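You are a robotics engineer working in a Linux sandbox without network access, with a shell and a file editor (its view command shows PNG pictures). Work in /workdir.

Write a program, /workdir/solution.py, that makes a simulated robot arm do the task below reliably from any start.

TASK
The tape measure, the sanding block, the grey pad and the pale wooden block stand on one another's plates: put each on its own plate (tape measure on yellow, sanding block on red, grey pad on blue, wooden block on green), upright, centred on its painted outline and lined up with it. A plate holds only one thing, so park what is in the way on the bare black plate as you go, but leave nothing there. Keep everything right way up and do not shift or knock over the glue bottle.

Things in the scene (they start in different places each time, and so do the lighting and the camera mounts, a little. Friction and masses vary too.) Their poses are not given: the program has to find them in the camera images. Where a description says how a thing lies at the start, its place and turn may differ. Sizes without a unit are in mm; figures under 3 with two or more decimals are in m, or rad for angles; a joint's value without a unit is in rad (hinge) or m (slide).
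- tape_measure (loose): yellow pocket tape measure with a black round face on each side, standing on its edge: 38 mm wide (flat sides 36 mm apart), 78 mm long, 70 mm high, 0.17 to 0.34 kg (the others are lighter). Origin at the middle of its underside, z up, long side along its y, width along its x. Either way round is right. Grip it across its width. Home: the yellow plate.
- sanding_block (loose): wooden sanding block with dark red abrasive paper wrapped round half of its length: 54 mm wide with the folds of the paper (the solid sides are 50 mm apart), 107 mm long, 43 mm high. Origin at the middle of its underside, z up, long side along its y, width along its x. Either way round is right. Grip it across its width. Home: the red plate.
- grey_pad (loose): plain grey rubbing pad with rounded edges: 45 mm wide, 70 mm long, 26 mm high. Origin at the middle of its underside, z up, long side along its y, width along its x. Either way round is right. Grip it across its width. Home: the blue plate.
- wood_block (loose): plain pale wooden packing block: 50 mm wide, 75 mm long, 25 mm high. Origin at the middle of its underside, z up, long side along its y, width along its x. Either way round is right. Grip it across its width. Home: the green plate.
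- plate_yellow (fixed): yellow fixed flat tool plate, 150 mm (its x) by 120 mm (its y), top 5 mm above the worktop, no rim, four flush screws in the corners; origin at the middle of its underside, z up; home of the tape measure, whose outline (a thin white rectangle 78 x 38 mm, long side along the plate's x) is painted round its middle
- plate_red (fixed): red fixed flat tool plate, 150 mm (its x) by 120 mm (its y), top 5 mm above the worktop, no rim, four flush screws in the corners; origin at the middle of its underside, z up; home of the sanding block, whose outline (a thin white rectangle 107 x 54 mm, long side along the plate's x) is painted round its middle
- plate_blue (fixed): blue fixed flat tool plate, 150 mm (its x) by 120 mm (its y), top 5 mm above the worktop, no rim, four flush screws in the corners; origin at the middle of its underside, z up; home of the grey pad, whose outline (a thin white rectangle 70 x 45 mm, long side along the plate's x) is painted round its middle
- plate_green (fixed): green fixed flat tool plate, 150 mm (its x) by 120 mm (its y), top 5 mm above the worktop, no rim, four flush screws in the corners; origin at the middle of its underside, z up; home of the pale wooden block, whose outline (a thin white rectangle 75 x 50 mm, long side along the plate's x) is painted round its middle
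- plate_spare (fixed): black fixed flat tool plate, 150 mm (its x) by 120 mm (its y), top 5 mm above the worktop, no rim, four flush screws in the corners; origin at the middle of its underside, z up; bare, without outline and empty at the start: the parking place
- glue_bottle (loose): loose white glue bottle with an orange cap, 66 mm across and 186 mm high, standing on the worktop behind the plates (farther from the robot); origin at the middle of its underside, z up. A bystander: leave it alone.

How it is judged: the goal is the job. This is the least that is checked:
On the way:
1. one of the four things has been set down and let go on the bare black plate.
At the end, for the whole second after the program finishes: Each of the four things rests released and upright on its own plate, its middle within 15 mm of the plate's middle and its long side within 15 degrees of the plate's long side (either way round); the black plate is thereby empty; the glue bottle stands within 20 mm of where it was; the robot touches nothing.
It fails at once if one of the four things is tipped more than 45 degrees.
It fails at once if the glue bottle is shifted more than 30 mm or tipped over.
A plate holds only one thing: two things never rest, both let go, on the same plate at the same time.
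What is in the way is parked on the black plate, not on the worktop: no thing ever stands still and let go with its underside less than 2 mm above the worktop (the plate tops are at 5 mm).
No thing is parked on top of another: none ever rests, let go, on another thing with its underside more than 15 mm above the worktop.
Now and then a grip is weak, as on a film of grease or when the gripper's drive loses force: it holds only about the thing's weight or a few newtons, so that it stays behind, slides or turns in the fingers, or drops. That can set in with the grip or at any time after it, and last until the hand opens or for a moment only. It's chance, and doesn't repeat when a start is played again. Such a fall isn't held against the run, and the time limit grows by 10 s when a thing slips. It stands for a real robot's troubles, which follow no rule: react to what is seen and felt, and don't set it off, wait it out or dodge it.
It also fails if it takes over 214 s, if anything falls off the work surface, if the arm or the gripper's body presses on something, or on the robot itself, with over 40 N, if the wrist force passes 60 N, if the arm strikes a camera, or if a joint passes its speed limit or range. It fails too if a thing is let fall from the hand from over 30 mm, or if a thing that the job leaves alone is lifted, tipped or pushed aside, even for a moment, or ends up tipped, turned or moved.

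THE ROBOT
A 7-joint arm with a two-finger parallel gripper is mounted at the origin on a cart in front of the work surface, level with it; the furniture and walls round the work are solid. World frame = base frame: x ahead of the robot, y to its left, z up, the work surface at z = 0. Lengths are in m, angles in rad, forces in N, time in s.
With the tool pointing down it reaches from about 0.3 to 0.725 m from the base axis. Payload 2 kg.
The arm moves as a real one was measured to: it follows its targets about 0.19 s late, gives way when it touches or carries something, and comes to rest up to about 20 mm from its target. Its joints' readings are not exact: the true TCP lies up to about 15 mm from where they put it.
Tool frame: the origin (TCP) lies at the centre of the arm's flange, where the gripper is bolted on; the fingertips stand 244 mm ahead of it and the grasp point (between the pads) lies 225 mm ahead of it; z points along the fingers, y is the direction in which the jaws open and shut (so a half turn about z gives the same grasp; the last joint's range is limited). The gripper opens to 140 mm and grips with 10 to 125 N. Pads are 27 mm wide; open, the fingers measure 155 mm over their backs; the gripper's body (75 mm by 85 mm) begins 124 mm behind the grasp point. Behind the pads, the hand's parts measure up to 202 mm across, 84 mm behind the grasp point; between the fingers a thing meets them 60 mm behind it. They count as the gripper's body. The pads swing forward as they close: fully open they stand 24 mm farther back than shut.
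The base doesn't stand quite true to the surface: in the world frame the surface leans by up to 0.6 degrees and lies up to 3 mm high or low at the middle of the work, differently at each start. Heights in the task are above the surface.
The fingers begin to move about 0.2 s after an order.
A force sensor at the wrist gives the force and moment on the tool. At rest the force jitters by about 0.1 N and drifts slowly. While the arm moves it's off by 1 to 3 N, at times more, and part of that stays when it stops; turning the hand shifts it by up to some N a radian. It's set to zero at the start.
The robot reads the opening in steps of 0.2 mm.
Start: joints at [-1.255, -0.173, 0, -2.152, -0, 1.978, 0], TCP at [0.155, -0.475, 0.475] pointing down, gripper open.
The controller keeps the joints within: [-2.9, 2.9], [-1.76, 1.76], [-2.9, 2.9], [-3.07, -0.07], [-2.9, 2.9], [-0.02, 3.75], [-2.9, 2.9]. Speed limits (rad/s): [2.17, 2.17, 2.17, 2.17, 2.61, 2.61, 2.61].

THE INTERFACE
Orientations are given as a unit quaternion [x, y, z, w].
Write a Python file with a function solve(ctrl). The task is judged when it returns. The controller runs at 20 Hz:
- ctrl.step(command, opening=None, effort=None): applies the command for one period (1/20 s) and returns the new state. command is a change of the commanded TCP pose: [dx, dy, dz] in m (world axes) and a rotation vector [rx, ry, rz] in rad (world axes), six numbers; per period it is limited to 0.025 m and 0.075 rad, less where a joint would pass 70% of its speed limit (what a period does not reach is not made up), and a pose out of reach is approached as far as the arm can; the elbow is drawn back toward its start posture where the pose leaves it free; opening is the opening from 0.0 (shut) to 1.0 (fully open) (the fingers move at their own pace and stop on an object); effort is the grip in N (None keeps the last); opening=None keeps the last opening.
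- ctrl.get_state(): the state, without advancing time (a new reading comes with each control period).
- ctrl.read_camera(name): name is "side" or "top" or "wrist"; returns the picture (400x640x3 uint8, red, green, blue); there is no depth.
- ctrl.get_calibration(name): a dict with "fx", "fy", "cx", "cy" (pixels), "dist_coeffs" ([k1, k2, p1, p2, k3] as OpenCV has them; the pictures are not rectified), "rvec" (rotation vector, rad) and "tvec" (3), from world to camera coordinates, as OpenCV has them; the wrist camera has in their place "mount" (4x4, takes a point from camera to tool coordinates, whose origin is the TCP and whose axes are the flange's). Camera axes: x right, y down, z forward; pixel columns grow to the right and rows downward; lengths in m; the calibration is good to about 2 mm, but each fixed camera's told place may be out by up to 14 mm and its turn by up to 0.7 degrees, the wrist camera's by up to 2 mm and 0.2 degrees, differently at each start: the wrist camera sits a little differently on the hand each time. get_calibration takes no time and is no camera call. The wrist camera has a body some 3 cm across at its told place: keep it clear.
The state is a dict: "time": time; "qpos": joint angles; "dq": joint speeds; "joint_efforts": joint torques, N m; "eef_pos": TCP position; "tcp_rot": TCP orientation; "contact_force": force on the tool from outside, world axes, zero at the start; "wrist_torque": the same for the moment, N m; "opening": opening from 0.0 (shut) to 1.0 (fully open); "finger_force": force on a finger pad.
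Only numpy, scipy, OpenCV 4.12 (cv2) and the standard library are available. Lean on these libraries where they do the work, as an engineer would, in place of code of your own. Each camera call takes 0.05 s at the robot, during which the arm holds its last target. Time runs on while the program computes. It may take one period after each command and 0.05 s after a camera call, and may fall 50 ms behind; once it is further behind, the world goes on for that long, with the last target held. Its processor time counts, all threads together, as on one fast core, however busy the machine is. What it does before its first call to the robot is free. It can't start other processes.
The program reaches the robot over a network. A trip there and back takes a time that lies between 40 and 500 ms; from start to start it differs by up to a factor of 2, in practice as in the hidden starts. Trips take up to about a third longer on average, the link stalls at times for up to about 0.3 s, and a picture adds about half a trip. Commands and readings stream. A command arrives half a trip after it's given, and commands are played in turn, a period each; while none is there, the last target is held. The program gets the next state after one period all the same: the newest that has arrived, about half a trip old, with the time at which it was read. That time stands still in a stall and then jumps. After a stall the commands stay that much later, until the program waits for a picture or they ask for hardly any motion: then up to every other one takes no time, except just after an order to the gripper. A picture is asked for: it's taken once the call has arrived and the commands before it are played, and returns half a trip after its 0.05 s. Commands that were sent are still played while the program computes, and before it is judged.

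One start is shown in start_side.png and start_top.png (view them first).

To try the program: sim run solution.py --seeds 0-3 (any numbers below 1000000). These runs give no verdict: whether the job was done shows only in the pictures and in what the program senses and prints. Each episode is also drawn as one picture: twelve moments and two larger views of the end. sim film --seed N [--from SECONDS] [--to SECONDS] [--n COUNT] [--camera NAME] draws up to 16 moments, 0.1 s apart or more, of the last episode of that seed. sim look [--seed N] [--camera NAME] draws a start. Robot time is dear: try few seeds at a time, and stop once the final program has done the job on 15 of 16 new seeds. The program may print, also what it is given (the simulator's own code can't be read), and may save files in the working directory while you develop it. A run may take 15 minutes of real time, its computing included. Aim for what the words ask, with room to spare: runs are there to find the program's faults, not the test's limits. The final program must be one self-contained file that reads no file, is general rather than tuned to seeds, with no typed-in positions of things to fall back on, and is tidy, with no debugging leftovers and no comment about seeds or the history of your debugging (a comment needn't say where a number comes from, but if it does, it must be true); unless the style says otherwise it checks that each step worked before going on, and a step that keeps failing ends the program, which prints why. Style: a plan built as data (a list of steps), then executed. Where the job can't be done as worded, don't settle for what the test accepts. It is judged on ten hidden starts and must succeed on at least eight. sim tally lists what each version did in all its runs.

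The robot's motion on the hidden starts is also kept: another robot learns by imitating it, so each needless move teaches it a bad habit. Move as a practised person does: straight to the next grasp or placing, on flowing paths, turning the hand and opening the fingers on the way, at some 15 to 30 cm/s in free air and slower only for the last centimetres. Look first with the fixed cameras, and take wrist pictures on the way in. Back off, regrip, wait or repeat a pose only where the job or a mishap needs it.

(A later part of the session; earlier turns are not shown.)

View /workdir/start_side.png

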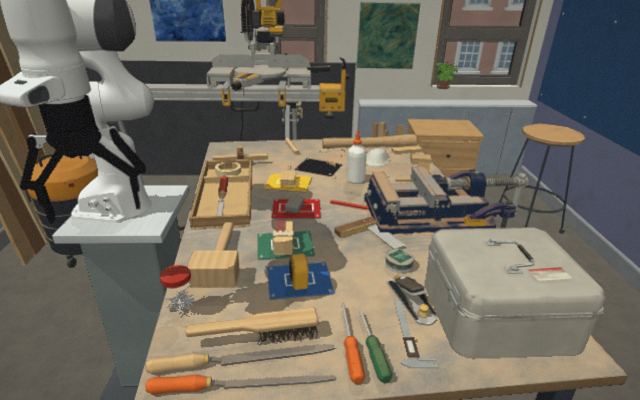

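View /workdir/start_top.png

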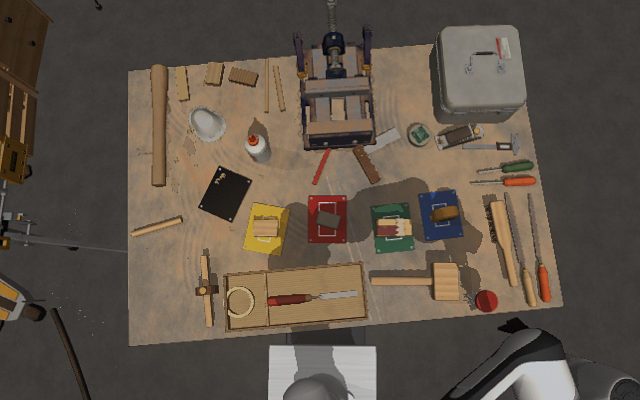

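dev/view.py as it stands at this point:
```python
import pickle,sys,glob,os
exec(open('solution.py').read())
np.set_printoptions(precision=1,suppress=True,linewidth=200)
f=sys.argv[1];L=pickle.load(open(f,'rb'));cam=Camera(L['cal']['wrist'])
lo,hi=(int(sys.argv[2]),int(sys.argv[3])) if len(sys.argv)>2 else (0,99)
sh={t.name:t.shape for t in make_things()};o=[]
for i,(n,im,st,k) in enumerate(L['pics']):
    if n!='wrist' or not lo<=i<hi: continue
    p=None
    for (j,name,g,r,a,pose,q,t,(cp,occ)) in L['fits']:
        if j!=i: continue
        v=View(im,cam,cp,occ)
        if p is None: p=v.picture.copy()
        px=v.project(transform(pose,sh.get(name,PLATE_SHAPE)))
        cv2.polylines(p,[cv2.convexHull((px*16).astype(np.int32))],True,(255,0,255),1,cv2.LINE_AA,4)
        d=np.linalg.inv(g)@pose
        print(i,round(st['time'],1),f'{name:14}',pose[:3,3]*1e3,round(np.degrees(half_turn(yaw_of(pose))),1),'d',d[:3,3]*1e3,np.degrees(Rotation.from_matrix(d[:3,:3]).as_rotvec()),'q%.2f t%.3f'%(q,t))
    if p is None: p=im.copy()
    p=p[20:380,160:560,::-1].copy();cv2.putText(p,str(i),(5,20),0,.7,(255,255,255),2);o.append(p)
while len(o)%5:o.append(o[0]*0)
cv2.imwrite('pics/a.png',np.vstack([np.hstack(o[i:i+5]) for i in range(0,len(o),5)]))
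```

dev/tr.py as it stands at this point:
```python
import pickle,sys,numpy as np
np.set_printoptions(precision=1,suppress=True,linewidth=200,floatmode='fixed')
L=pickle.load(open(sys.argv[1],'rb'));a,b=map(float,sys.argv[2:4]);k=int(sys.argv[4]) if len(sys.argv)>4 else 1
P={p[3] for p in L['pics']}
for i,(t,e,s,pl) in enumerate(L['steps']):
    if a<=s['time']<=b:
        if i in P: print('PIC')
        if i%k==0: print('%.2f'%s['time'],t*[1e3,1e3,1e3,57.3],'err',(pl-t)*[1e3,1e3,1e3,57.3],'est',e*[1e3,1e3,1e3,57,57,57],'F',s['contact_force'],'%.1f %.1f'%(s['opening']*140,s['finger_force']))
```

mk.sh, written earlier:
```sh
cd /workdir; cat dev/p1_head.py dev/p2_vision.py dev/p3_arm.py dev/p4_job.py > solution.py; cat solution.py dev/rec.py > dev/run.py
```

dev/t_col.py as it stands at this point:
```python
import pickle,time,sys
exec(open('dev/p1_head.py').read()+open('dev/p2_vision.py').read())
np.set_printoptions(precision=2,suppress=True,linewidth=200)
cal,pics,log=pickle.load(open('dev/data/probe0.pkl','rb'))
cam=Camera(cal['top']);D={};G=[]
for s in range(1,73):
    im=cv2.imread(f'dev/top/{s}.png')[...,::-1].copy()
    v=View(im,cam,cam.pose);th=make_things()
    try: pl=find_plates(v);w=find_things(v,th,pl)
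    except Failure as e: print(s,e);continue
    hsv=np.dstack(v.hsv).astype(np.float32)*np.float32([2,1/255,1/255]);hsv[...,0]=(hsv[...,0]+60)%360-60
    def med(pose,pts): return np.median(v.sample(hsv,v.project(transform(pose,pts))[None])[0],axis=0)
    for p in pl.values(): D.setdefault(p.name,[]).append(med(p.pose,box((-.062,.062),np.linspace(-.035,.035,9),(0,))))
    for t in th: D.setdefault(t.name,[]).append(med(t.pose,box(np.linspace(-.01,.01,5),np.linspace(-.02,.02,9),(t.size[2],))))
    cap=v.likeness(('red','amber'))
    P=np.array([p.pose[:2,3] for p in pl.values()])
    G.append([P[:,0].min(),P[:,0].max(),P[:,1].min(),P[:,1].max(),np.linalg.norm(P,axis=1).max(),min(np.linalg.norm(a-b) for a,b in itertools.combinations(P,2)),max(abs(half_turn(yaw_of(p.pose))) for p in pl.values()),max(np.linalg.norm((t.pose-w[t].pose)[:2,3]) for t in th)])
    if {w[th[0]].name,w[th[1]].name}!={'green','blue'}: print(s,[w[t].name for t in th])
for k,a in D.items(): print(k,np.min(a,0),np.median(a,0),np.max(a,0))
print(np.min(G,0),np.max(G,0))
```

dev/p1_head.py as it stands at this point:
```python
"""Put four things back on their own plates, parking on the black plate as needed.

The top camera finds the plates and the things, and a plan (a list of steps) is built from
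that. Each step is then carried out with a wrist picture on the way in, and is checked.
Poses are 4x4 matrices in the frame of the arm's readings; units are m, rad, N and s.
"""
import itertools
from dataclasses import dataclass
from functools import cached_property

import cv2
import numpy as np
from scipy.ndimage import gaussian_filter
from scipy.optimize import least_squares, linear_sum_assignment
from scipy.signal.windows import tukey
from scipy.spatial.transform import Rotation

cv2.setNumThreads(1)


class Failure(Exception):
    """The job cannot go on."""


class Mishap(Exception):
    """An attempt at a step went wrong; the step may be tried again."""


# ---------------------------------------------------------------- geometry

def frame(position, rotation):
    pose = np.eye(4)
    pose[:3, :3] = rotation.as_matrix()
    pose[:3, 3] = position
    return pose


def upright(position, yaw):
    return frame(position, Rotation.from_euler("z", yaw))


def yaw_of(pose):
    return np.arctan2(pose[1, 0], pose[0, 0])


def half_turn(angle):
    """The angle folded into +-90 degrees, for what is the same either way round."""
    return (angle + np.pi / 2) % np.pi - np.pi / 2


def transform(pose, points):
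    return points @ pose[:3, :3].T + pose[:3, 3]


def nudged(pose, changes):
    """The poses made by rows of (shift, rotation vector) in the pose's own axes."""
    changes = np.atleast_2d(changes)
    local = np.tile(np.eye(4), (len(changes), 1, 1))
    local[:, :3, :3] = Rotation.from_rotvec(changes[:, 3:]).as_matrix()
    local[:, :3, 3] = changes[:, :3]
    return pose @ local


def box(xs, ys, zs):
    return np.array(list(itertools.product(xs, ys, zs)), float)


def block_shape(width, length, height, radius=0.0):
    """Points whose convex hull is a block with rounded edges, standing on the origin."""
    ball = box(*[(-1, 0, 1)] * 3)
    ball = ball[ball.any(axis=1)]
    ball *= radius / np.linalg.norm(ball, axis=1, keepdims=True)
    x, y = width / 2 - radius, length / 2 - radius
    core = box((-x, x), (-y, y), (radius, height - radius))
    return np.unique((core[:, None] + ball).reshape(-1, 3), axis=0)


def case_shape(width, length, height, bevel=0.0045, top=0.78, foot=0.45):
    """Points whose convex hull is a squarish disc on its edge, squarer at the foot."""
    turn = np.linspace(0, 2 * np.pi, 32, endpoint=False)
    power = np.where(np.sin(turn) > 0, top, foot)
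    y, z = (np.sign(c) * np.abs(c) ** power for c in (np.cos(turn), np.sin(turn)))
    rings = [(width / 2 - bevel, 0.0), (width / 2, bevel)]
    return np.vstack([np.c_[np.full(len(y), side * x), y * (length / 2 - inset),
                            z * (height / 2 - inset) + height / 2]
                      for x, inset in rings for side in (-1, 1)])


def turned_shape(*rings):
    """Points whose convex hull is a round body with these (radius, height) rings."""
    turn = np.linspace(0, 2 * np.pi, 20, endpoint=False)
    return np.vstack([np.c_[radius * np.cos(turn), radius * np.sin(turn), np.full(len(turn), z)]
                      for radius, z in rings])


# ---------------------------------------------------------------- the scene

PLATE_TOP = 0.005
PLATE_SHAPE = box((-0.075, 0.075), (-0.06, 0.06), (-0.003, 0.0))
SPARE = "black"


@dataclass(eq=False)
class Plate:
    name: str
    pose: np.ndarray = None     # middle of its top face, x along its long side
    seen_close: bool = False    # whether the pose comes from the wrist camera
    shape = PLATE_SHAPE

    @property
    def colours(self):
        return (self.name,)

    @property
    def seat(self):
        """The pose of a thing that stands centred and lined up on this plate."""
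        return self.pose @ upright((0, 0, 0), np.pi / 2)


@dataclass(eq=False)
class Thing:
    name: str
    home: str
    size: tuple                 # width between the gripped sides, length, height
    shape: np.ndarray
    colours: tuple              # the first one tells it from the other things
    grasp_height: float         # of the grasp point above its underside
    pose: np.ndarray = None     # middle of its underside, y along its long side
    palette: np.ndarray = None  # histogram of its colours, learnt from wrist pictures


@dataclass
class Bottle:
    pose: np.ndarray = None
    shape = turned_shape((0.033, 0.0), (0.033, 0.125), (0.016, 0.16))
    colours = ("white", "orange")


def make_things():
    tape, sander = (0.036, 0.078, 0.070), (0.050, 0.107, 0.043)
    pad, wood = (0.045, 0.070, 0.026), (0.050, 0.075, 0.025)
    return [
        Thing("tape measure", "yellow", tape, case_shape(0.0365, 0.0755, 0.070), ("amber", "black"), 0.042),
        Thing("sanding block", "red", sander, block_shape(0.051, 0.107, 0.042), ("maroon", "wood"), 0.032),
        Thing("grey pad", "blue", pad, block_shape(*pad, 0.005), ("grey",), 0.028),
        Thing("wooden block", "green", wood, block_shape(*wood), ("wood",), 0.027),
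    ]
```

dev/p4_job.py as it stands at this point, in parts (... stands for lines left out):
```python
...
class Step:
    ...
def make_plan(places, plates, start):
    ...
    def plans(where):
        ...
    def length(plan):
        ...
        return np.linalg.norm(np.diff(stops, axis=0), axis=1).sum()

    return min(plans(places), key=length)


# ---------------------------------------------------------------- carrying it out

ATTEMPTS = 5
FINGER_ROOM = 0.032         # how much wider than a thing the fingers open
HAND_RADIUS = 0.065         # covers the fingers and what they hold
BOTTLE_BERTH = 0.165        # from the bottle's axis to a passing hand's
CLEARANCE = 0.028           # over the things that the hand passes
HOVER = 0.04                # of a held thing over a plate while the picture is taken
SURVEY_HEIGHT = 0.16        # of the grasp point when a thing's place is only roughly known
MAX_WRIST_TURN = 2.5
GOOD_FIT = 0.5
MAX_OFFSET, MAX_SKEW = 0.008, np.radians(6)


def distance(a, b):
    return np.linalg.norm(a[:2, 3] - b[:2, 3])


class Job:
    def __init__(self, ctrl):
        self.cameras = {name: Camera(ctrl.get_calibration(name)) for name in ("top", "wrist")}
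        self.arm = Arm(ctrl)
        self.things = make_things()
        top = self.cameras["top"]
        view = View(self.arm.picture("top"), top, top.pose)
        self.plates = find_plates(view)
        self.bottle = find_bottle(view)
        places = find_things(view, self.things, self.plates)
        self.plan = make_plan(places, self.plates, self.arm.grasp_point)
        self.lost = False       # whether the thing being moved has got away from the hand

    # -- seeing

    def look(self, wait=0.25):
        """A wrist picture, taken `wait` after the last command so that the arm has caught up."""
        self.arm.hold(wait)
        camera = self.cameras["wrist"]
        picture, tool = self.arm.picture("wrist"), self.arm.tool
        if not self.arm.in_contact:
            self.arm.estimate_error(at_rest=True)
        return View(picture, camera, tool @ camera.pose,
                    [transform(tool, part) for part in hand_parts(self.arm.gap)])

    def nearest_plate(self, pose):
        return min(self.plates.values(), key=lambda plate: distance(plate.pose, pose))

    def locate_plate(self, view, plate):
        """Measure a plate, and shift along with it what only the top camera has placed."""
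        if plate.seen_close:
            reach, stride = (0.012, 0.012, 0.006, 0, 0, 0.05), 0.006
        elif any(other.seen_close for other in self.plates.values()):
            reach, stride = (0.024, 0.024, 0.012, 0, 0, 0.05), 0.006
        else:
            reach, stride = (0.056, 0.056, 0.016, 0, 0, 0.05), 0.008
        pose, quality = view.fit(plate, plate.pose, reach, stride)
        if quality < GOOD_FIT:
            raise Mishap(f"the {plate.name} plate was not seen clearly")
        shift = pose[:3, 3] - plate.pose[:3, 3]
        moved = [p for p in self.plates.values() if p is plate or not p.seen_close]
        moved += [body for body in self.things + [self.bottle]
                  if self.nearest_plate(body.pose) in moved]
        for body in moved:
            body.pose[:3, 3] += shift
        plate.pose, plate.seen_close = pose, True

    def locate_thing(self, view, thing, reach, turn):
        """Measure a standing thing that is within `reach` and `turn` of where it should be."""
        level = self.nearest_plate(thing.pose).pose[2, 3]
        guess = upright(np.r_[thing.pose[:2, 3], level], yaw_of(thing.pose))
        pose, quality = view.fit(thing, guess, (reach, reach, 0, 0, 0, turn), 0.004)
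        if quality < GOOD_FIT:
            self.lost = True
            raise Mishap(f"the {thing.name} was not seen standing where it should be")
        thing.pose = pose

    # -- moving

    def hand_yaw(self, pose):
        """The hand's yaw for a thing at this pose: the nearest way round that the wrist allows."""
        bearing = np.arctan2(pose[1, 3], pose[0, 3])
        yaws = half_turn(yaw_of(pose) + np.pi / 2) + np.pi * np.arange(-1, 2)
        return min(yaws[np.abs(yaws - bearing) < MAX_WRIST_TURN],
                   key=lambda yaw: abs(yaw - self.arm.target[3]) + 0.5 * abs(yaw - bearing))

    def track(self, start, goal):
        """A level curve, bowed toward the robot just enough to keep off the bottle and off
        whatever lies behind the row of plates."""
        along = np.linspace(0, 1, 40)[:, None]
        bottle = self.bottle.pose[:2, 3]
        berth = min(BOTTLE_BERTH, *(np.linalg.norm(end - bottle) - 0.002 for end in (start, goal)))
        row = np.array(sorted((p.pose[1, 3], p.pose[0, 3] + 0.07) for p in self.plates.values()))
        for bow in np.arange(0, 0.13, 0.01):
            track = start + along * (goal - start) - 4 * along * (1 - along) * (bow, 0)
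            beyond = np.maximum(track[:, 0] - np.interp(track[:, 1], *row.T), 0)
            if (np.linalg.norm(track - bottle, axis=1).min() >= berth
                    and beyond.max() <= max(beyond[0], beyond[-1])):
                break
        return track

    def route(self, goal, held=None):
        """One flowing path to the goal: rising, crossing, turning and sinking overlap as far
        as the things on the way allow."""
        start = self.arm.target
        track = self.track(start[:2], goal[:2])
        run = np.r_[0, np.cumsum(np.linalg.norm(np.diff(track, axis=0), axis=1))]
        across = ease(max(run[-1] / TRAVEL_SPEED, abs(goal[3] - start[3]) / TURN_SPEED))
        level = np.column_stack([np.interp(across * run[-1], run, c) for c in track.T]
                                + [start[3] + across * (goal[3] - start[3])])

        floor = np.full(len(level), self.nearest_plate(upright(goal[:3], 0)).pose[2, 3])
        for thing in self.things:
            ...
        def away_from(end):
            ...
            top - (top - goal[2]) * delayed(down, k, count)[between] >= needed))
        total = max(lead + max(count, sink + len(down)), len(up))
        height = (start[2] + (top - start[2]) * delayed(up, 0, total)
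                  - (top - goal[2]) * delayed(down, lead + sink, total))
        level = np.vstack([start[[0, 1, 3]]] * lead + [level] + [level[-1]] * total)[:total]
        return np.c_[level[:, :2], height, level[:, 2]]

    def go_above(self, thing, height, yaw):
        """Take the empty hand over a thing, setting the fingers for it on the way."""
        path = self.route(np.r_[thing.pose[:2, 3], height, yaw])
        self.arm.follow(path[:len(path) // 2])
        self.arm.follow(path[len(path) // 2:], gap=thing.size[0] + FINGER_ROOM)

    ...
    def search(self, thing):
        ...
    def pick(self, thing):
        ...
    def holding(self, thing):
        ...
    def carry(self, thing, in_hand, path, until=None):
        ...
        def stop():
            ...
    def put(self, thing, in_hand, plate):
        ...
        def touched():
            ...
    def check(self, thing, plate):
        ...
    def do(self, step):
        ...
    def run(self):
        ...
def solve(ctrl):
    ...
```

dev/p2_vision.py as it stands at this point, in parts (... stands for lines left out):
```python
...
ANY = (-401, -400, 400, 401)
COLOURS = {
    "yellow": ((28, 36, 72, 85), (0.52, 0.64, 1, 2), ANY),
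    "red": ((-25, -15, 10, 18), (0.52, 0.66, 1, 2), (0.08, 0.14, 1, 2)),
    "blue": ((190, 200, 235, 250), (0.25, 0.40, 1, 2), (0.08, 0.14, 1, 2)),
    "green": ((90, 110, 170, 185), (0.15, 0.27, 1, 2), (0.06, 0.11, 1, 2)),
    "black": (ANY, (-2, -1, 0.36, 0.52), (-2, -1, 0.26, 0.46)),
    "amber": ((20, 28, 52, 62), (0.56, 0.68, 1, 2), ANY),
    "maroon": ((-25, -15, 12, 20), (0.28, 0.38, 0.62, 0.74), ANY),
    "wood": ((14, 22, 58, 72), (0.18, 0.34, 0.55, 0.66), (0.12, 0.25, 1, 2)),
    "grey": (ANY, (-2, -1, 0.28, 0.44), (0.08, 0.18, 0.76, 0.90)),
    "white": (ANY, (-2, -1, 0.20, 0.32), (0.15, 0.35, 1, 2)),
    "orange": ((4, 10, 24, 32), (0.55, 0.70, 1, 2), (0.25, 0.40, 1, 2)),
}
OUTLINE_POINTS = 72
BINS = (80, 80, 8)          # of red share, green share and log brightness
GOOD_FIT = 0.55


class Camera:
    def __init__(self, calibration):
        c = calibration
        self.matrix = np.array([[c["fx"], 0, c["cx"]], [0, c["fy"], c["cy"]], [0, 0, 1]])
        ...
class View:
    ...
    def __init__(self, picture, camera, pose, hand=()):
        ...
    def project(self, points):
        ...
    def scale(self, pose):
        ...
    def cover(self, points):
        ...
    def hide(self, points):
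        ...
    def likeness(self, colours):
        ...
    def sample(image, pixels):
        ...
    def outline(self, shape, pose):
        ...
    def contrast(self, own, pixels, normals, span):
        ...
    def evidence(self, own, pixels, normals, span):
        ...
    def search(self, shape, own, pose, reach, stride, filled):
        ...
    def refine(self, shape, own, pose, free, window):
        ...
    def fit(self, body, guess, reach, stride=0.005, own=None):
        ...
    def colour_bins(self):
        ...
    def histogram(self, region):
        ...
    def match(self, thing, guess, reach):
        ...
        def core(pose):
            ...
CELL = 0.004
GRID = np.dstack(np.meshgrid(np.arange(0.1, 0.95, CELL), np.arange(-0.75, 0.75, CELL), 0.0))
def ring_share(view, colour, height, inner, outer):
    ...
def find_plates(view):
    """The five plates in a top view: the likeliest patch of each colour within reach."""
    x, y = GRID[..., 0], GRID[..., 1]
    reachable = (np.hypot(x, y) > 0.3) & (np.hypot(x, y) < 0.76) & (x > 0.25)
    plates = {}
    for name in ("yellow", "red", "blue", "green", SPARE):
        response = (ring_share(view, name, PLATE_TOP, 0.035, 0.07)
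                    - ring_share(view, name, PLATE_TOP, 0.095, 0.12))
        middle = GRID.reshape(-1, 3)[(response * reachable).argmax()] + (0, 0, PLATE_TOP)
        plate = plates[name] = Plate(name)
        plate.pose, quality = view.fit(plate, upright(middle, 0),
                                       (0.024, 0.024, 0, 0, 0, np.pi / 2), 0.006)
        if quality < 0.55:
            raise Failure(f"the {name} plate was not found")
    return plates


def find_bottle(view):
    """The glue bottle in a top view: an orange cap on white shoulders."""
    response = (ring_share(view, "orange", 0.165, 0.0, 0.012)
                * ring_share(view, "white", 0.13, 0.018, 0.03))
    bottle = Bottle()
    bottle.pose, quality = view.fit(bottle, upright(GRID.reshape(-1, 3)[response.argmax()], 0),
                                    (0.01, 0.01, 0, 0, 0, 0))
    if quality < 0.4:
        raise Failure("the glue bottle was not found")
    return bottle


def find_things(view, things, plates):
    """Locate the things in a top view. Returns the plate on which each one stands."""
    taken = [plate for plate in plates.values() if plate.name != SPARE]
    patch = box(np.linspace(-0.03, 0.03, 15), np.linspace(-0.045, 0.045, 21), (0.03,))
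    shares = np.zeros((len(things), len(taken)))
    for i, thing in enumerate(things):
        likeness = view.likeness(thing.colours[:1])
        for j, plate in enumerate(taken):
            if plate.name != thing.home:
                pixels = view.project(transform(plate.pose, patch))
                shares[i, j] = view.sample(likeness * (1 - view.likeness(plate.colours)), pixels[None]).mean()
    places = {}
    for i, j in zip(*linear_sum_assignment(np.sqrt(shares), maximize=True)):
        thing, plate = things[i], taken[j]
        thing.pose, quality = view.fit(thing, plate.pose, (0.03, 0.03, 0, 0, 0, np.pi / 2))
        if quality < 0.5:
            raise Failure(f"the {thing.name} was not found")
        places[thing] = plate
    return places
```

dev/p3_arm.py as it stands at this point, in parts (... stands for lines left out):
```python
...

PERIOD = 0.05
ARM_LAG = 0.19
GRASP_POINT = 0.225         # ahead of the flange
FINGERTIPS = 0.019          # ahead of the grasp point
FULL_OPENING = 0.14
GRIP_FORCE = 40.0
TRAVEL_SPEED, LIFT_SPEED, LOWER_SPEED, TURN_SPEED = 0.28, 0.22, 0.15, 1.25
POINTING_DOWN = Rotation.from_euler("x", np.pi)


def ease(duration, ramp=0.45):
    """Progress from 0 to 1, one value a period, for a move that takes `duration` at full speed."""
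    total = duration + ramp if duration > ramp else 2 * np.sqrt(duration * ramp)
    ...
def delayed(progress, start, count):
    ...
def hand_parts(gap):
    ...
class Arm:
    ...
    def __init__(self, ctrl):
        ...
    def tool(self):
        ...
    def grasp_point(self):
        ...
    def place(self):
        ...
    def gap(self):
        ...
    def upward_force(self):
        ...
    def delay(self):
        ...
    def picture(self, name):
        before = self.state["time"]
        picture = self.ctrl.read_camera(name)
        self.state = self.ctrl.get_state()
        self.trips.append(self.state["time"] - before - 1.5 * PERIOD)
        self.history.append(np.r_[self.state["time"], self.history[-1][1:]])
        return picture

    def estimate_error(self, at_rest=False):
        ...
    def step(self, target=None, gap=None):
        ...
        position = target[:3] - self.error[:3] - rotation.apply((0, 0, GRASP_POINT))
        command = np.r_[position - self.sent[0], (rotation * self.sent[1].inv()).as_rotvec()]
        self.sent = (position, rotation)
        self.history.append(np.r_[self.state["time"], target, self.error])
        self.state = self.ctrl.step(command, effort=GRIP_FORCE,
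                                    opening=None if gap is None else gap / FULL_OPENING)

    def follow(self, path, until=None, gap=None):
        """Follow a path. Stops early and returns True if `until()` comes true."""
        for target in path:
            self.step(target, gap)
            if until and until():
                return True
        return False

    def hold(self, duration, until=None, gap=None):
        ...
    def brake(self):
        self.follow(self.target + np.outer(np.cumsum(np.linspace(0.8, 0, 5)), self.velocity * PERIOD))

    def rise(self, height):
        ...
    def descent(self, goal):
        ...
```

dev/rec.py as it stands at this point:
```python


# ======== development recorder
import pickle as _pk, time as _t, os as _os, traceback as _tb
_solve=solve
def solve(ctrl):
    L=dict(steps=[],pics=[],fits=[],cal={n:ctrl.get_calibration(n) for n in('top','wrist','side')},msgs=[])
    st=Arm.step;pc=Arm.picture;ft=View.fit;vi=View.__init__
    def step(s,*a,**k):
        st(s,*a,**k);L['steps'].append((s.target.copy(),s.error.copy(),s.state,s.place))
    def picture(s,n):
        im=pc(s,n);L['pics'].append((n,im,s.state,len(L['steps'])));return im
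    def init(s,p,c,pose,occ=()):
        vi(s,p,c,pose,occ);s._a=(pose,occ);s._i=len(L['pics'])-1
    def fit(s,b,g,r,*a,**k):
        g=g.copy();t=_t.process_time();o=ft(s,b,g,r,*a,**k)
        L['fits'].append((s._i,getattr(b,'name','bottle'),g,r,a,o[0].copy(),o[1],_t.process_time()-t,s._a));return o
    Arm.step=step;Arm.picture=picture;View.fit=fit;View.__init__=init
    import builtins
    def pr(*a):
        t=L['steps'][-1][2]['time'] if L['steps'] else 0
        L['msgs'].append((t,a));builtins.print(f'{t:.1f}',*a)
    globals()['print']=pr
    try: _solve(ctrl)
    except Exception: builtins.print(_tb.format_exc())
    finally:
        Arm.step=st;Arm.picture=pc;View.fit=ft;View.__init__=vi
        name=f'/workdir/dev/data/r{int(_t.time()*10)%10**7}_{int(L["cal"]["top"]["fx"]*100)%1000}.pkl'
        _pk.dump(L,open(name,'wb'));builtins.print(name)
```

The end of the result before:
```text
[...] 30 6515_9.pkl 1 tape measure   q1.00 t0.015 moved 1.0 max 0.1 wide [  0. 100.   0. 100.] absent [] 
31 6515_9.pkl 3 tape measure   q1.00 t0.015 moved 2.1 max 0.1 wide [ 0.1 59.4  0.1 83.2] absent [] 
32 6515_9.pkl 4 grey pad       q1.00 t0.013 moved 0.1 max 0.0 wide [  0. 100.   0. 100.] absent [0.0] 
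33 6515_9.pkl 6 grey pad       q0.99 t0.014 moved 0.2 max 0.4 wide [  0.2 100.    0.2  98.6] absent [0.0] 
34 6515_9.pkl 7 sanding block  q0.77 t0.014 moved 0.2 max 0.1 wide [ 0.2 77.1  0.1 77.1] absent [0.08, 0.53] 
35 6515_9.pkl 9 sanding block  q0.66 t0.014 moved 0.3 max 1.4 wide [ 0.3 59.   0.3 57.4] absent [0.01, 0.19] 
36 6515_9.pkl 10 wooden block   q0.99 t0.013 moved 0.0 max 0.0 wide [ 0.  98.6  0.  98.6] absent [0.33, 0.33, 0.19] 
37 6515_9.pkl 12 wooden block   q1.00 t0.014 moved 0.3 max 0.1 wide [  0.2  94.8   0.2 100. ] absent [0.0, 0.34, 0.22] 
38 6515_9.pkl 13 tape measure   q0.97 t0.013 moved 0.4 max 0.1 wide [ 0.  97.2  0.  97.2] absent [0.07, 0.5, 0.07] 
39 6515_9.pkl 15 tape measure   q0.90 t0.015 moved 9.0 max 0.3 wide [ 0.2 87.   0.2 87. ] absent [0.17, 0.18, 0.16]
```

```bash
cd /workdir; python3 - <<'E'
s=open('dev/p1_head.py').read()
s=s.replace('("grey",), 0.028','("grey",), 0.026').replace('("wood",), 0.027','("wood",), 0.025').replace('"wood"), 0.032','"wood"), 0.030')
s=s.replace('''def transform(''','''def distance(a, b):
    """The level distance between two poses."""
    return np.linalg.norm(a[:2, 3] - b[:2, 3])


def transform(''')
s=s.replace('''(0, 0, 0), np.pi / 2)
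''','''(0, 0, 0), np.pi / 2)

    def is_under(self, pose):
        local = transform(np.linalg.inv(self.pose), pose[:3, 3])
        return bool(np.all(np.abs(local[:2]) < self.shape.max(axis=0)[:2]))
''')
open('dev/p1_head.py','w').write(s)
s=open('dev/p2_vision.py').read()
s=s.replace("GOOD_FIT = 0.55","GOOD_FIT = 0.45")
s=s.replace('''        likeness = view.likeness(thing.colours[:1])
        for j, plate in enumerate(taken):
            if plate.name != thing.home:
                pixels = view.project(transform(plate.pose, patch))
                shares[i, j] = view.sample(likeness * (1 - view.likeness(plate.colours)), pixels[None]).mean()
''','''        likeness = view.likeness(thing.colours[:1])
        for j, plate in enumerate(taken):
            if plate.name != thing.home:
                pixels = view.project(transform(plate.pose, patch))[None]
                shares[i, j] = view.sample(likeness * (1 - bare[j]), pixels).mean()
''').replace('''    shares = np.zeros''','''    bare = [view.likeness(plate.colours) for plate in taken]
    shares = np.zeros''').replace("quality < 0.55","quality < GOOD_FIT").replace("quality < 0.5:","quality < GOOD_FIT:").replace("quality < 0.4:","quality < GOOD_FIT / 2:")
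open('dev/p2_vision.py','w').write(s)
s=open('dev/p3_arm.py').read()
s=s.replace("before - 1.5 * PERIOD","before - PERIOD").replace("0.28, 0.22, 0.15, 1.25","0.28, 0.22, 0.17, 1.25")
s=s.replace('''    def follow(self, path''','''    def offset(self, goal):
        """Where the grasp point is from a goal: along the pads, across them, and up."""
        return Rotation.from_euler("z", -goal[3]).apply(self.grasp_point - goal[:3])

    def follow(self, path''')
s=s.replace('''        self.follow(self.target + np.outer(np.cumsum(np.linspace(0.8, 0, 5)), self.velocity * PERIOD))''','''        coast = np.cumsum(np.linspace(0.8, 0, 5)) * PERIOD
        self.follow(self.target + np.outer(coast, self.velocity))''')
open('dev/p3_arm.py','w').write(s)

s=open('dev/p4_job.py').read()
a=s.index("ATTEMPTS =");b=s.index("    # -- moving");c=s.index("    def go_above")
mid=s[b:c]
s=s[:a]+'''ATTEMPTS = 5
FINGER_ROOM = 0.032         # how much wider than a thing the fingers open
HAND_RADIUS = 0.065         # covers the fingers and what they hold
BOTTLE_BERTH = 0.165        # from the bottle's axis to a passing hand's
CLEARANCE = 0.034           # over the things that the hand passes
HOVER = 0.04                # of a held thing over a plate while the picture is taken
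SURVEY_HEIGHT = 0.16        # of the grasp point when a thing's place is only roughly known
MAX_WRIST_TURN = 2.5
TOUCH_FORCE, BUMP_FORCE = 2.5, 8.0
MAX_OFFSET, MAX_SKEW = 0.009, np.radians(7)
# A held thing's axes in the tool frame: long side along the pads, upright under the hand.
HELD = Rotation.from_matrix([[0, 1, 0], [1, 0, 0], [0, 0, -1]])


def misfit(thing, plate):
    """How far a thing is from the middle of a plate, and from being lined up with it."""
    return (distance(thing.pose, plate.pose),
            abs(half_turn(yaw_of(thing.pose) - yaw_of(plate.seat))))


def is_seated(thing, plate):
    offset, skew = misfit(thing, plate)
    if plate.name == SPARE:
        return offset < 3 * MAX_OFFSET
    return offset < MAX_OFFSET and skew < MAX_SKEW


class Job:
    def __init__(self, ctrl):
        self.cameras = {name: Camera(ctrl.get_calibration(name)) for name in ("top", "wrist")}
        self.things = make_things()
        self.arm = Arm(ctrl)
        top = self.cameras["top"]
        view = View(self.arm.picture("top"), top, top.pose)
        self.plates = find_plates(view)
        self.bottle = find_bottle(view)
        places = find_things(view, self.things, self.plates)
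        self.plan = make_plan(places, self.plates, self.arm.grasp_point)

    # -- seeing

    def look(self, wait=0.3):
        """A wrist picture, taken `wait` after the last command so that the arm has caught up."""
        arm, camera = self.arm, self.cameras["wrist"]
        arm.hold(wait)
        picture = arm.picture("wrist")
        if not arm.in_contact:
            arm.estimate_error(at_rest=True)
        return View(picture, camera, arm.tool @ camera.pose,
                    [transform(arm.tool, part) for part in hand_parts(arm.gap)])

    @property
    def anchored(self):
        """Whether what the top camera saw has been tied to the arm's readings yet."""
        return any(plate.seen_close for plate in self.plates.values())

    def nearest_plate(self, pose):
        return min(self.plates.values(), key=lambda plate: distance(plate.pose, pose))

    def locate_plate(self, view, plate):
        """Measure a plate, and shift along with it what only the top camera has placed.

        Returns whether the plate was seen."""
        if self.anchored:
            reach, stride = (0.024, 0.024, 0.012, 0, 0, 0.05), 0.006
        else:
            reach, stride = (0.064, 0.064, 0.024, 0, 0, 0.05), 0.008
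        pose, quality = view.fit(plate, plate.pose, reach, stride)
        if quality < GOOD_FIT:
            return False
        shift = pose[:3, 3] - plate.pose[:3, 3]
        moved = [p for p in self.plates.values() if p is plate or not p.seen_close]
        moved += [body for body in self.things + [self.bottle]
                  if self.nearest_plate(body.pose) in moved]
        for body in moved:
            body.pose[:3, 3] += shift
        plate.pose, plate.seen_close = pose, True
        return True

    def locate_thing(self, view, thing, reach, turn):
        """Measure a standing thing that is within `reach` and `turn` of where it was thought
        to be. Returns whether it was seen."""
        plate = self.nearest_plate(thing.pose)
        level = plate.pose[2, 3] - (0 if plate.is_under(thing.pose) else PLATE_TOP / 2)
        guess = upright(np.r_[thing.pose[:2, 3], level], yaw_of(thing.pose))
        pose, quality = view.match(thing, guess, (reach, reach, 0, 0, 0, turn))
        if quality < GOOD_FIT:
            return False
        thing.pose = pose
        return True

    def locate_held(self, view, thing, in_hand):
        """A held thing's pose in the tool frame, allowing for its having slid or swung."""
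        tool = self.arm.tool
        firm, firm_quality = view.match(thing, tool @ in_hand, (0.003, 0.008, 0, 0, 0, 0))
        if firm_quality < 0.85:
            slid, quality = view.match(thing, tool @ in_hand, (0.002, 0.028, 0.028, 0.6, 0, 0))
            if quality > max(GOOD_FIT, firm_quality) + 0.15:
                print(f"the {thing.name} has shifted in the fingers")
                return np.linalg.inv(tool) @ slid
        return np.linalg.inv(tool) @ firm if firm_quality > GOOD_FIT else in_hand

'''+mid+'''    def go_above(self, thing, goal):
        """Take the empty hand to a goal over a thing, setting the fingers for it on the way."""
        path = self.route(goal)
        self.arm.follow(path[:len(path) // 2])
        self.arm.follow(path[len(path) // 2:], gap=thing.size[0] + FINGER_ROOM)

    # -- the parts of a step

    def search(self, thing):
        """Find a thing that has got away, starting from where the hand last had it."""
        last, yaw = thing.pose, self.arm.target[3]
        height = self.nearest_plate(last).pose[2, 3] + SURVEY_HEIGHT + 0.03
        clear_of_fingers = 0.04 * np.array([np.cos(yaw), np.sin(yaw)])
        for aside in (0.0, 0.1, -0.1):
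            thing.pose = upright(last[:3, 3] + (0, aside, 0), yaw_of(last))
            self.go_above(thing, np.r_[thing.pose[:2, 3] + clear_of_fingers, height, yaw])
            view = self.look()
            near = [other for other in self.things
                    if other is not thing and distance(other.pose, thing.pose) < 0.13]
            for other in near:
                self.locate_thing(view, other, 0.028, 0.5)
            for other in self.things:
                if other is not thing:
                    view.hide(transform(other.pose, other.shape))
            if self.locate_thing(view, thing, 0.08, np.pi / 2):
                return
        raise Failure(f"the {thing.name} got away and is not standing upright anywhere near")

    def approach(self, thing):
        """Bring the open hand over a thing and measure where it stands."""
        height = thing.size[2] + FINGERTIPS + CLEARANCE if self.anchored else SURVEY_HEIGHT
        self.go_above(thing, np.r_[thing.pose[:3, 3] + (0, 0, height), self.hand_yaw(thing.pose)])
        view, plate = self.look(), self.nearest_plate(thing.pose)
        if plate.is_under(thing.pose) and not self.locate_plate(view, plate) and not self.anchored:
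            raise Mishap(f"the {plate.name} plate was not seen from the hand")
        if not self.locate_thing(view, thing, 0.016, 0.12):
            raise Lost(f"the {thing.name} was not seen where it should stand")

    def grip(self, thing):
        """Lower the fingers round a thing and close them. Returns its pose in the tool frame."""
        arm, width = self.arm, thing.size[0]
        goal = np.r_[thing.pose[:3, 3] + (0, 0, thing.grasp_height), self.hand_yaw(thing.pose)]
        free = arm.upward_force

        def blocked():
            return arm.upward_force > free + BUMP_FORCE and arm.offset(goal)[2] > 0.008

        def arrived():
            return np.all(np.abs(arm.offset(goal)) < (0.008, 0.004, 0.006))

        def firm():
            return arm.state["finger_force"] > GRIP_FORCE / 2

        if not arm.follow(arm.descent(goal), blocked):
            arm.hold(arm.delay + 1.0, lambda: arrived() or blocked())
        if blocked():
            arm.follow(arm.rise(goal[2] + thing.size[2]))
            raise Lost(f"the fingers met something on the way down to the {thing.name}")
        arm.in_contact = True
        arm.hold(arm.delay + 0.8, firm, gap=0.0)
        arm.in_contact = False
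        if not firm() or abs(arm.gap - width) > 0.007:
            problem = (f"no good grip on the {thing.name}: {arm.state['finger_force']:.0f} N "
                       f"at {arm.gap * 1000:.0f} mm")
            self.release(thing)
            raise Mishap(problem)
        along, _, ahead = transform(np.linalg.inv(arm.tool), thing.pose[:3, 3])
        return frame((along, 0, ahead), HELD)

    def release(self, thing):
        self.arm.hold(0.45, gap=thing.size[0] + FINGER_ROOM)

    def carry(self, thing, in_hand, path, until=None):
        """Like Arm.follow, but keeping track of the held thing and noticing if it goes."""
        arm = self.arm

        def gone():
            return arm.gap < thing.size[0] / 2

        def stop():
            if arm.gap > thing.size[0] - 0.005:
                thing.pose = arm.tool @ in_hand
            return gone() or (until is not None and until())

        stopped = arm.follow(path, stop)
        if gone():
            arm.in_contact = False
            arm.brake()
            raise Lost(f"the {thing.name} slipped out of the fingers")
        return stopped

    def put(self, thing, in_hand, plate):
        """Carry a thing to a plate and stand it on the middle, lined up."""
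        arm = self.arm
        above = plate.pose[:3, 3] + (0, 0, thing.grasp_height + HOVER)
        path = self.route(np.r_[above, self.hand_yaw(plate.seat)], thing)
        self.carry(thing, in_hand, [*path, *[path[-1]] * 6])
        view = self.look(wait=0)
        in_hand = self.locate_held(view, thing, in_hand)
        view.hide(transform(arm.tool @ in_hand, thing.shape))
        self.locate_plate(view, plate)

        yaw = self.hand_yaw(plate.seat)
        hand = frame((0, 0, GRASP_POINT), Rotation.from_euler("z", yaw) * POINTING_DOWN)
        middle = transform(hand @ in_hand, np.array([0, 0, thing.size[2] / 2]))
        lowest = transform(hand @ in_hand, thing.shape)[:, 2].min()
        self.set_down(thing, in_hand, np.r_[plate.pose[:3, 3] - (*middle[:2], lowest), yaw])

    def set_down(self, thing, in_hand, goal):
        """Lower a thing until it is felt to stand, which should be with the hand at `goal`."""
        arm = self.arm
        free, pushes = arm.upward_force, [0.0]

        def touched():
            pushes.append(arm.upward_force - free)
            return min(pushes[-2:]) > (TOUCH_FORCE if arm.offset(goal)[2] < 0.012 else BUMP_FORCE)

        def last_bit():
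            """Slowly on down, slower still while the hand is not yet lined up."""
            height = 0.008
            while height > -0.03:
                lined_up = np.hypot(*arm.offset(goal)[:2]) < 0.003
                height -= PERIOD * (0.03 if height > -0.008 and (lined_up or height < 0) else 0.01)
                arm.in_contact = height < -0.002
                yield goal + (0, 0, height, 0)

        path = itertools.chain(arm.descent(goal + (0, 0, 0.008, 0)), last_bit())
        if not self.carry(thing, in_hand, path, touched) and arm.offset(goal)[2] < -0.012:
            raise Failure(f"no plate was felt under the {thing.name}")
        # Stop pressing, or the hand would dip when the fingers open.
        arm.in_contact = True
        arm.step(np.r_[arm.target[:2], arm.grasp_point[2] - 0.002, arm.target[3]],
                 gap=thing.size[0] + FINGER_ROOM)

    def check(self, thing, plate):
        """Whether a thing just let go stands as it should on the plate."""
        view = self.look(wait=0.35)
        self.arm.in_contact = False
        if self.arm.gap < thing.size[0] + 0.005:
            self.release(thing)
            view = self.look(wait=0)
        self.locate_plate(view, plate)
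        if not self.locate_thing(view, thing, 0.016, 0.06):
            raise Lost(f"the {thing.name} was not seen standing on the {plate.name} plate")
        offset, skew = misfit(thing, plate)
        print(f"the {thing.name} stands on the {plate.name} plate, {offset * 1000:.1f} mm "
              f"and {np.degrees(skew):.1f} degrees off")
        return is_seated(thing, plate)

    def do(self, step):
        """Carry out one step of the plan, trying again after a mishap."""
        thing, plate = step.thing, step.plate
        lost = between_fingers = False
        for _ in range(ATTEMPTS):
            try:
                if lost:
                    self.search(thing)
                if not between_fingers:
                    self.approach(thing)
                self.put(thing, self.grip(thing), plate)
                if self.check(thing, plate):
                    return
                lost, between_fingers = False, True
            except Mishap as mishap:
                print(mishap)
                lost, between_fingers = isinstance(mishap, Lost), False
        raise Failure(f"{ATTEMPTS} tries did not get the {thing.name} onto the {plate.name} plate")

    def run(self):
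        for step in self.plan:
            self.do(step)
        for thing in self.things:       # a falling thing may have knocked one already home
            if not is_seated(thing, self.plates[thing.home]):
                self.do(Step(thing, self.plates[thing.home]))
        self.arm.follow(self.arm.rise(self.arm.target[2] + 0.09))


def solve(ctrl):
    try:
        Job(ctrl).run()
        print("done: all four things are on their own plates")
    except Failure as failure:
        print(f"giving up: {failure}")
'''
open('dev/p4_job.py','w').write(s)
s=open('dev/p1_head.py').read()
s=s.replace('''tried again."""
''','''tried again."""


class Lost(Mishap):
    """A mishap after which the thing has to be searched for."""
''')
open('dev/p1_head.py','w').write(s)
s=open('dev/rec.py').read()
s=s.replace("ft=View.fit;","ft=View.fit;mt=View.match;").replace("        L['fits'].append((s._i,getattr(b,'name','bottle'),g,r,a,","        L['fits'].append((s._i,getattr(b,'name','bottle'),g,r,a[:1],")
s=s.replace("    Arm.step=step;","""    def match(s,*a):
        o=mt(s,*a);f=L['fits'][-1];L['fits'][-1]=f[:6]+(o[1],)+f[7:];return o
    View.match=match;Arm.step=step;""").replace("View.fit=ft;View.__init__=vi\n","View.fit=ft;View.__init__=vi;View.match=mt\n")
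open('dev/rec.py','w').write(s)
E
sh dev/mk.sh; mkdir -p dev/old; mv dev/data/r* dev/old; sim run dev/run.py --seeds 1,3,5,20
```

```text
seed 1: ran (49.58 s, 0.61 s of it while the program computed)
  peaks (forces smoothed over 0.04 s; joint_speed as a share of its limit): {'wrist_N': 6.55, 'joint_speed': 0.6}
  printed:
    9.6 the tape measure stands on the black plate, 2.3 mm and 2.1 degrees off
    18.2 the grey pad stands on the blue plate, 1.9 mm and 0.5 degrees off
    28.1 the sanding block stands on the red plate, 3.2 mm and 0.0 degrees off
    37.0 the wooden block stands on the green plate, 2.0 mm and 0.5 degrees off
    47.0 the tape measure stands on the yellow plate, 4.9 mm and 0.9 degrees off
    48.1 done: all four things are on their own plates
    /workdir/dev/data/r2200516_9.pkl
seed 3: ran (60.89 s, 0.46 s of it while the program computed)
  peaks (forces smoothed over 0.04 s; joint_speed as a share of its limit): {'wrist_N': 9.71, 'joint_speed': 0.62}
  printed:
    10.9 the tape measure stands on the black plate, 5.8 mm and 3.7 degrees off
    20.5 the grey pad stands on the blue plate, 4.7 mm and 0.1 degrees off
    30.1 the tape measure stands on the yellow plate, 2.5 mm and 0.5 degrees off
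    39.4 the sanding block stands on the black plate, 6.1 mm and 0.0 degrees off
    49.1 the wooden block stands on the green plate, 2.8 mm and 0.4 degrees off
    58.1 the sanding block stands on the red plate, 3.0 mm and 1.1 degrees off
    59.3 done: all four things are on their own plates
    /workdir/dev/data/r2200578_9.pkl
seed 5: ran (56.76 s, 0.56 s of it while the program computed)
  peaks (forces smoothed over 0.04 s; joint_speed as a share of its limit): {'wrist_N': 6.71, 'joint_speed': 0.6}
  printed:
    10.2 the wooden block stands on the black plate, 4.9 mm and 1.5 degrees off
    19.1 the tape measure stands on the yellow plate, 2.1 mm and 3.9 degrees off
    27.5 the wooden block stands on the green plate, 3.0 mm and 0.2 degrees off
    37.0 the grey pad stands on the black plate, 3.0 mm and 1.1 degrees off
    45.5 the sanding block stands on the red plate, 0.4 mm and 0.7 degrees off
    53.9 the grey pad stands on the blue plate, 4.9 mm and 0.2 degrees off
    55.2 done: all four things are on their own plates
    /workdir/dev/data/r2200589_9.pkl
seed 20: ran (70.06 s, 1.12 s of it while the program computed)
  peaks (forces smoothed over 0.04 s; joint_speed as a share of its limit): {'wrist_N': 7.5, 'joint_speed': 0.63}
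  printed:
    7.4 the grey pad has shifted in the fingers
    9.9 the grey pad stands on the black plate, 0.8 mm and 0.8 degrees off
    15.8 the sanding block slipped out of the fingers
    26.3 the sanding block stands on the red plate, 2.2 mm and 1.2 degrees off
    34.4 the grey pad stands on the blue plate, 3.1 mm and 1.1 degrees off
    42.7 the tape measure has shifted in the fingers
    46.5 the tape measure stands on the black plate, 4.7 mm and 1.3 degrees off
    56.5 the wooden block stands on the green plate, 1.5 mm and 0.5 degrees off
    67.5 the tape measure stands on the yellow plate, 2.3 mm and 1.2 degrees off
    68.6 done: all four things are on their own plates
    /workdir/dev/data/r2200731_9.pkl
seed 1 drawn, picture: /workdir/pics/film_9_1.png
seed 3 drawn, picture: /workdir/pics/film_9_3.png
seed 5 drawn, picture: /workdir/pics/film_9_5.png
seed 20 drawn, picture: /workdir/pics/film_9_20.png
4 run
```

```bash
cd /workdir; f=dev/data/r2200731_9.pkl; python3 dev/view.py $f; python3 dev/tr.py $f 3 18 3;python3 dev/tr.py $f 38 47 3
```

View /workdir/pics/a.png

View /workdir/pics/film_9_20.png

```text
Traceback (most recent call last):
  File "/workdir/dev/view.py", line 4, in <module>
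    f=sys.argv[1];L=pickle.load(open(f,'rb'));cam=Camera(L['cal']['wrist'])
                    ~~~~~~~~~~~^^^^^^^^^^^^^^
ModuleNotFoundError: No module named 'program'
Traceback (most recent call last):
  File "/workdir/dev/tr.py", line 3, in <module>
    L=pickle.load(open(sys.argv[1],'rb'));a,b=map(float,sys.argv[2:4]);k=int(sys.argv[4]) if len(sys.argv)>4 else 1
ModuleNotFoundError: No module named 'program'
Traceback (most recent call last):
  File "/workdir/dev/tr.py", line 3, in <module>
    L=pickle.load(open(sys.argv[1],'rb'));a,b=map(float,sys.argv[2:4]);k=int(sys.argv[4]) if len(sys.argv)>4 else 1
ModuleNotFoundError: No module named 'program'
```

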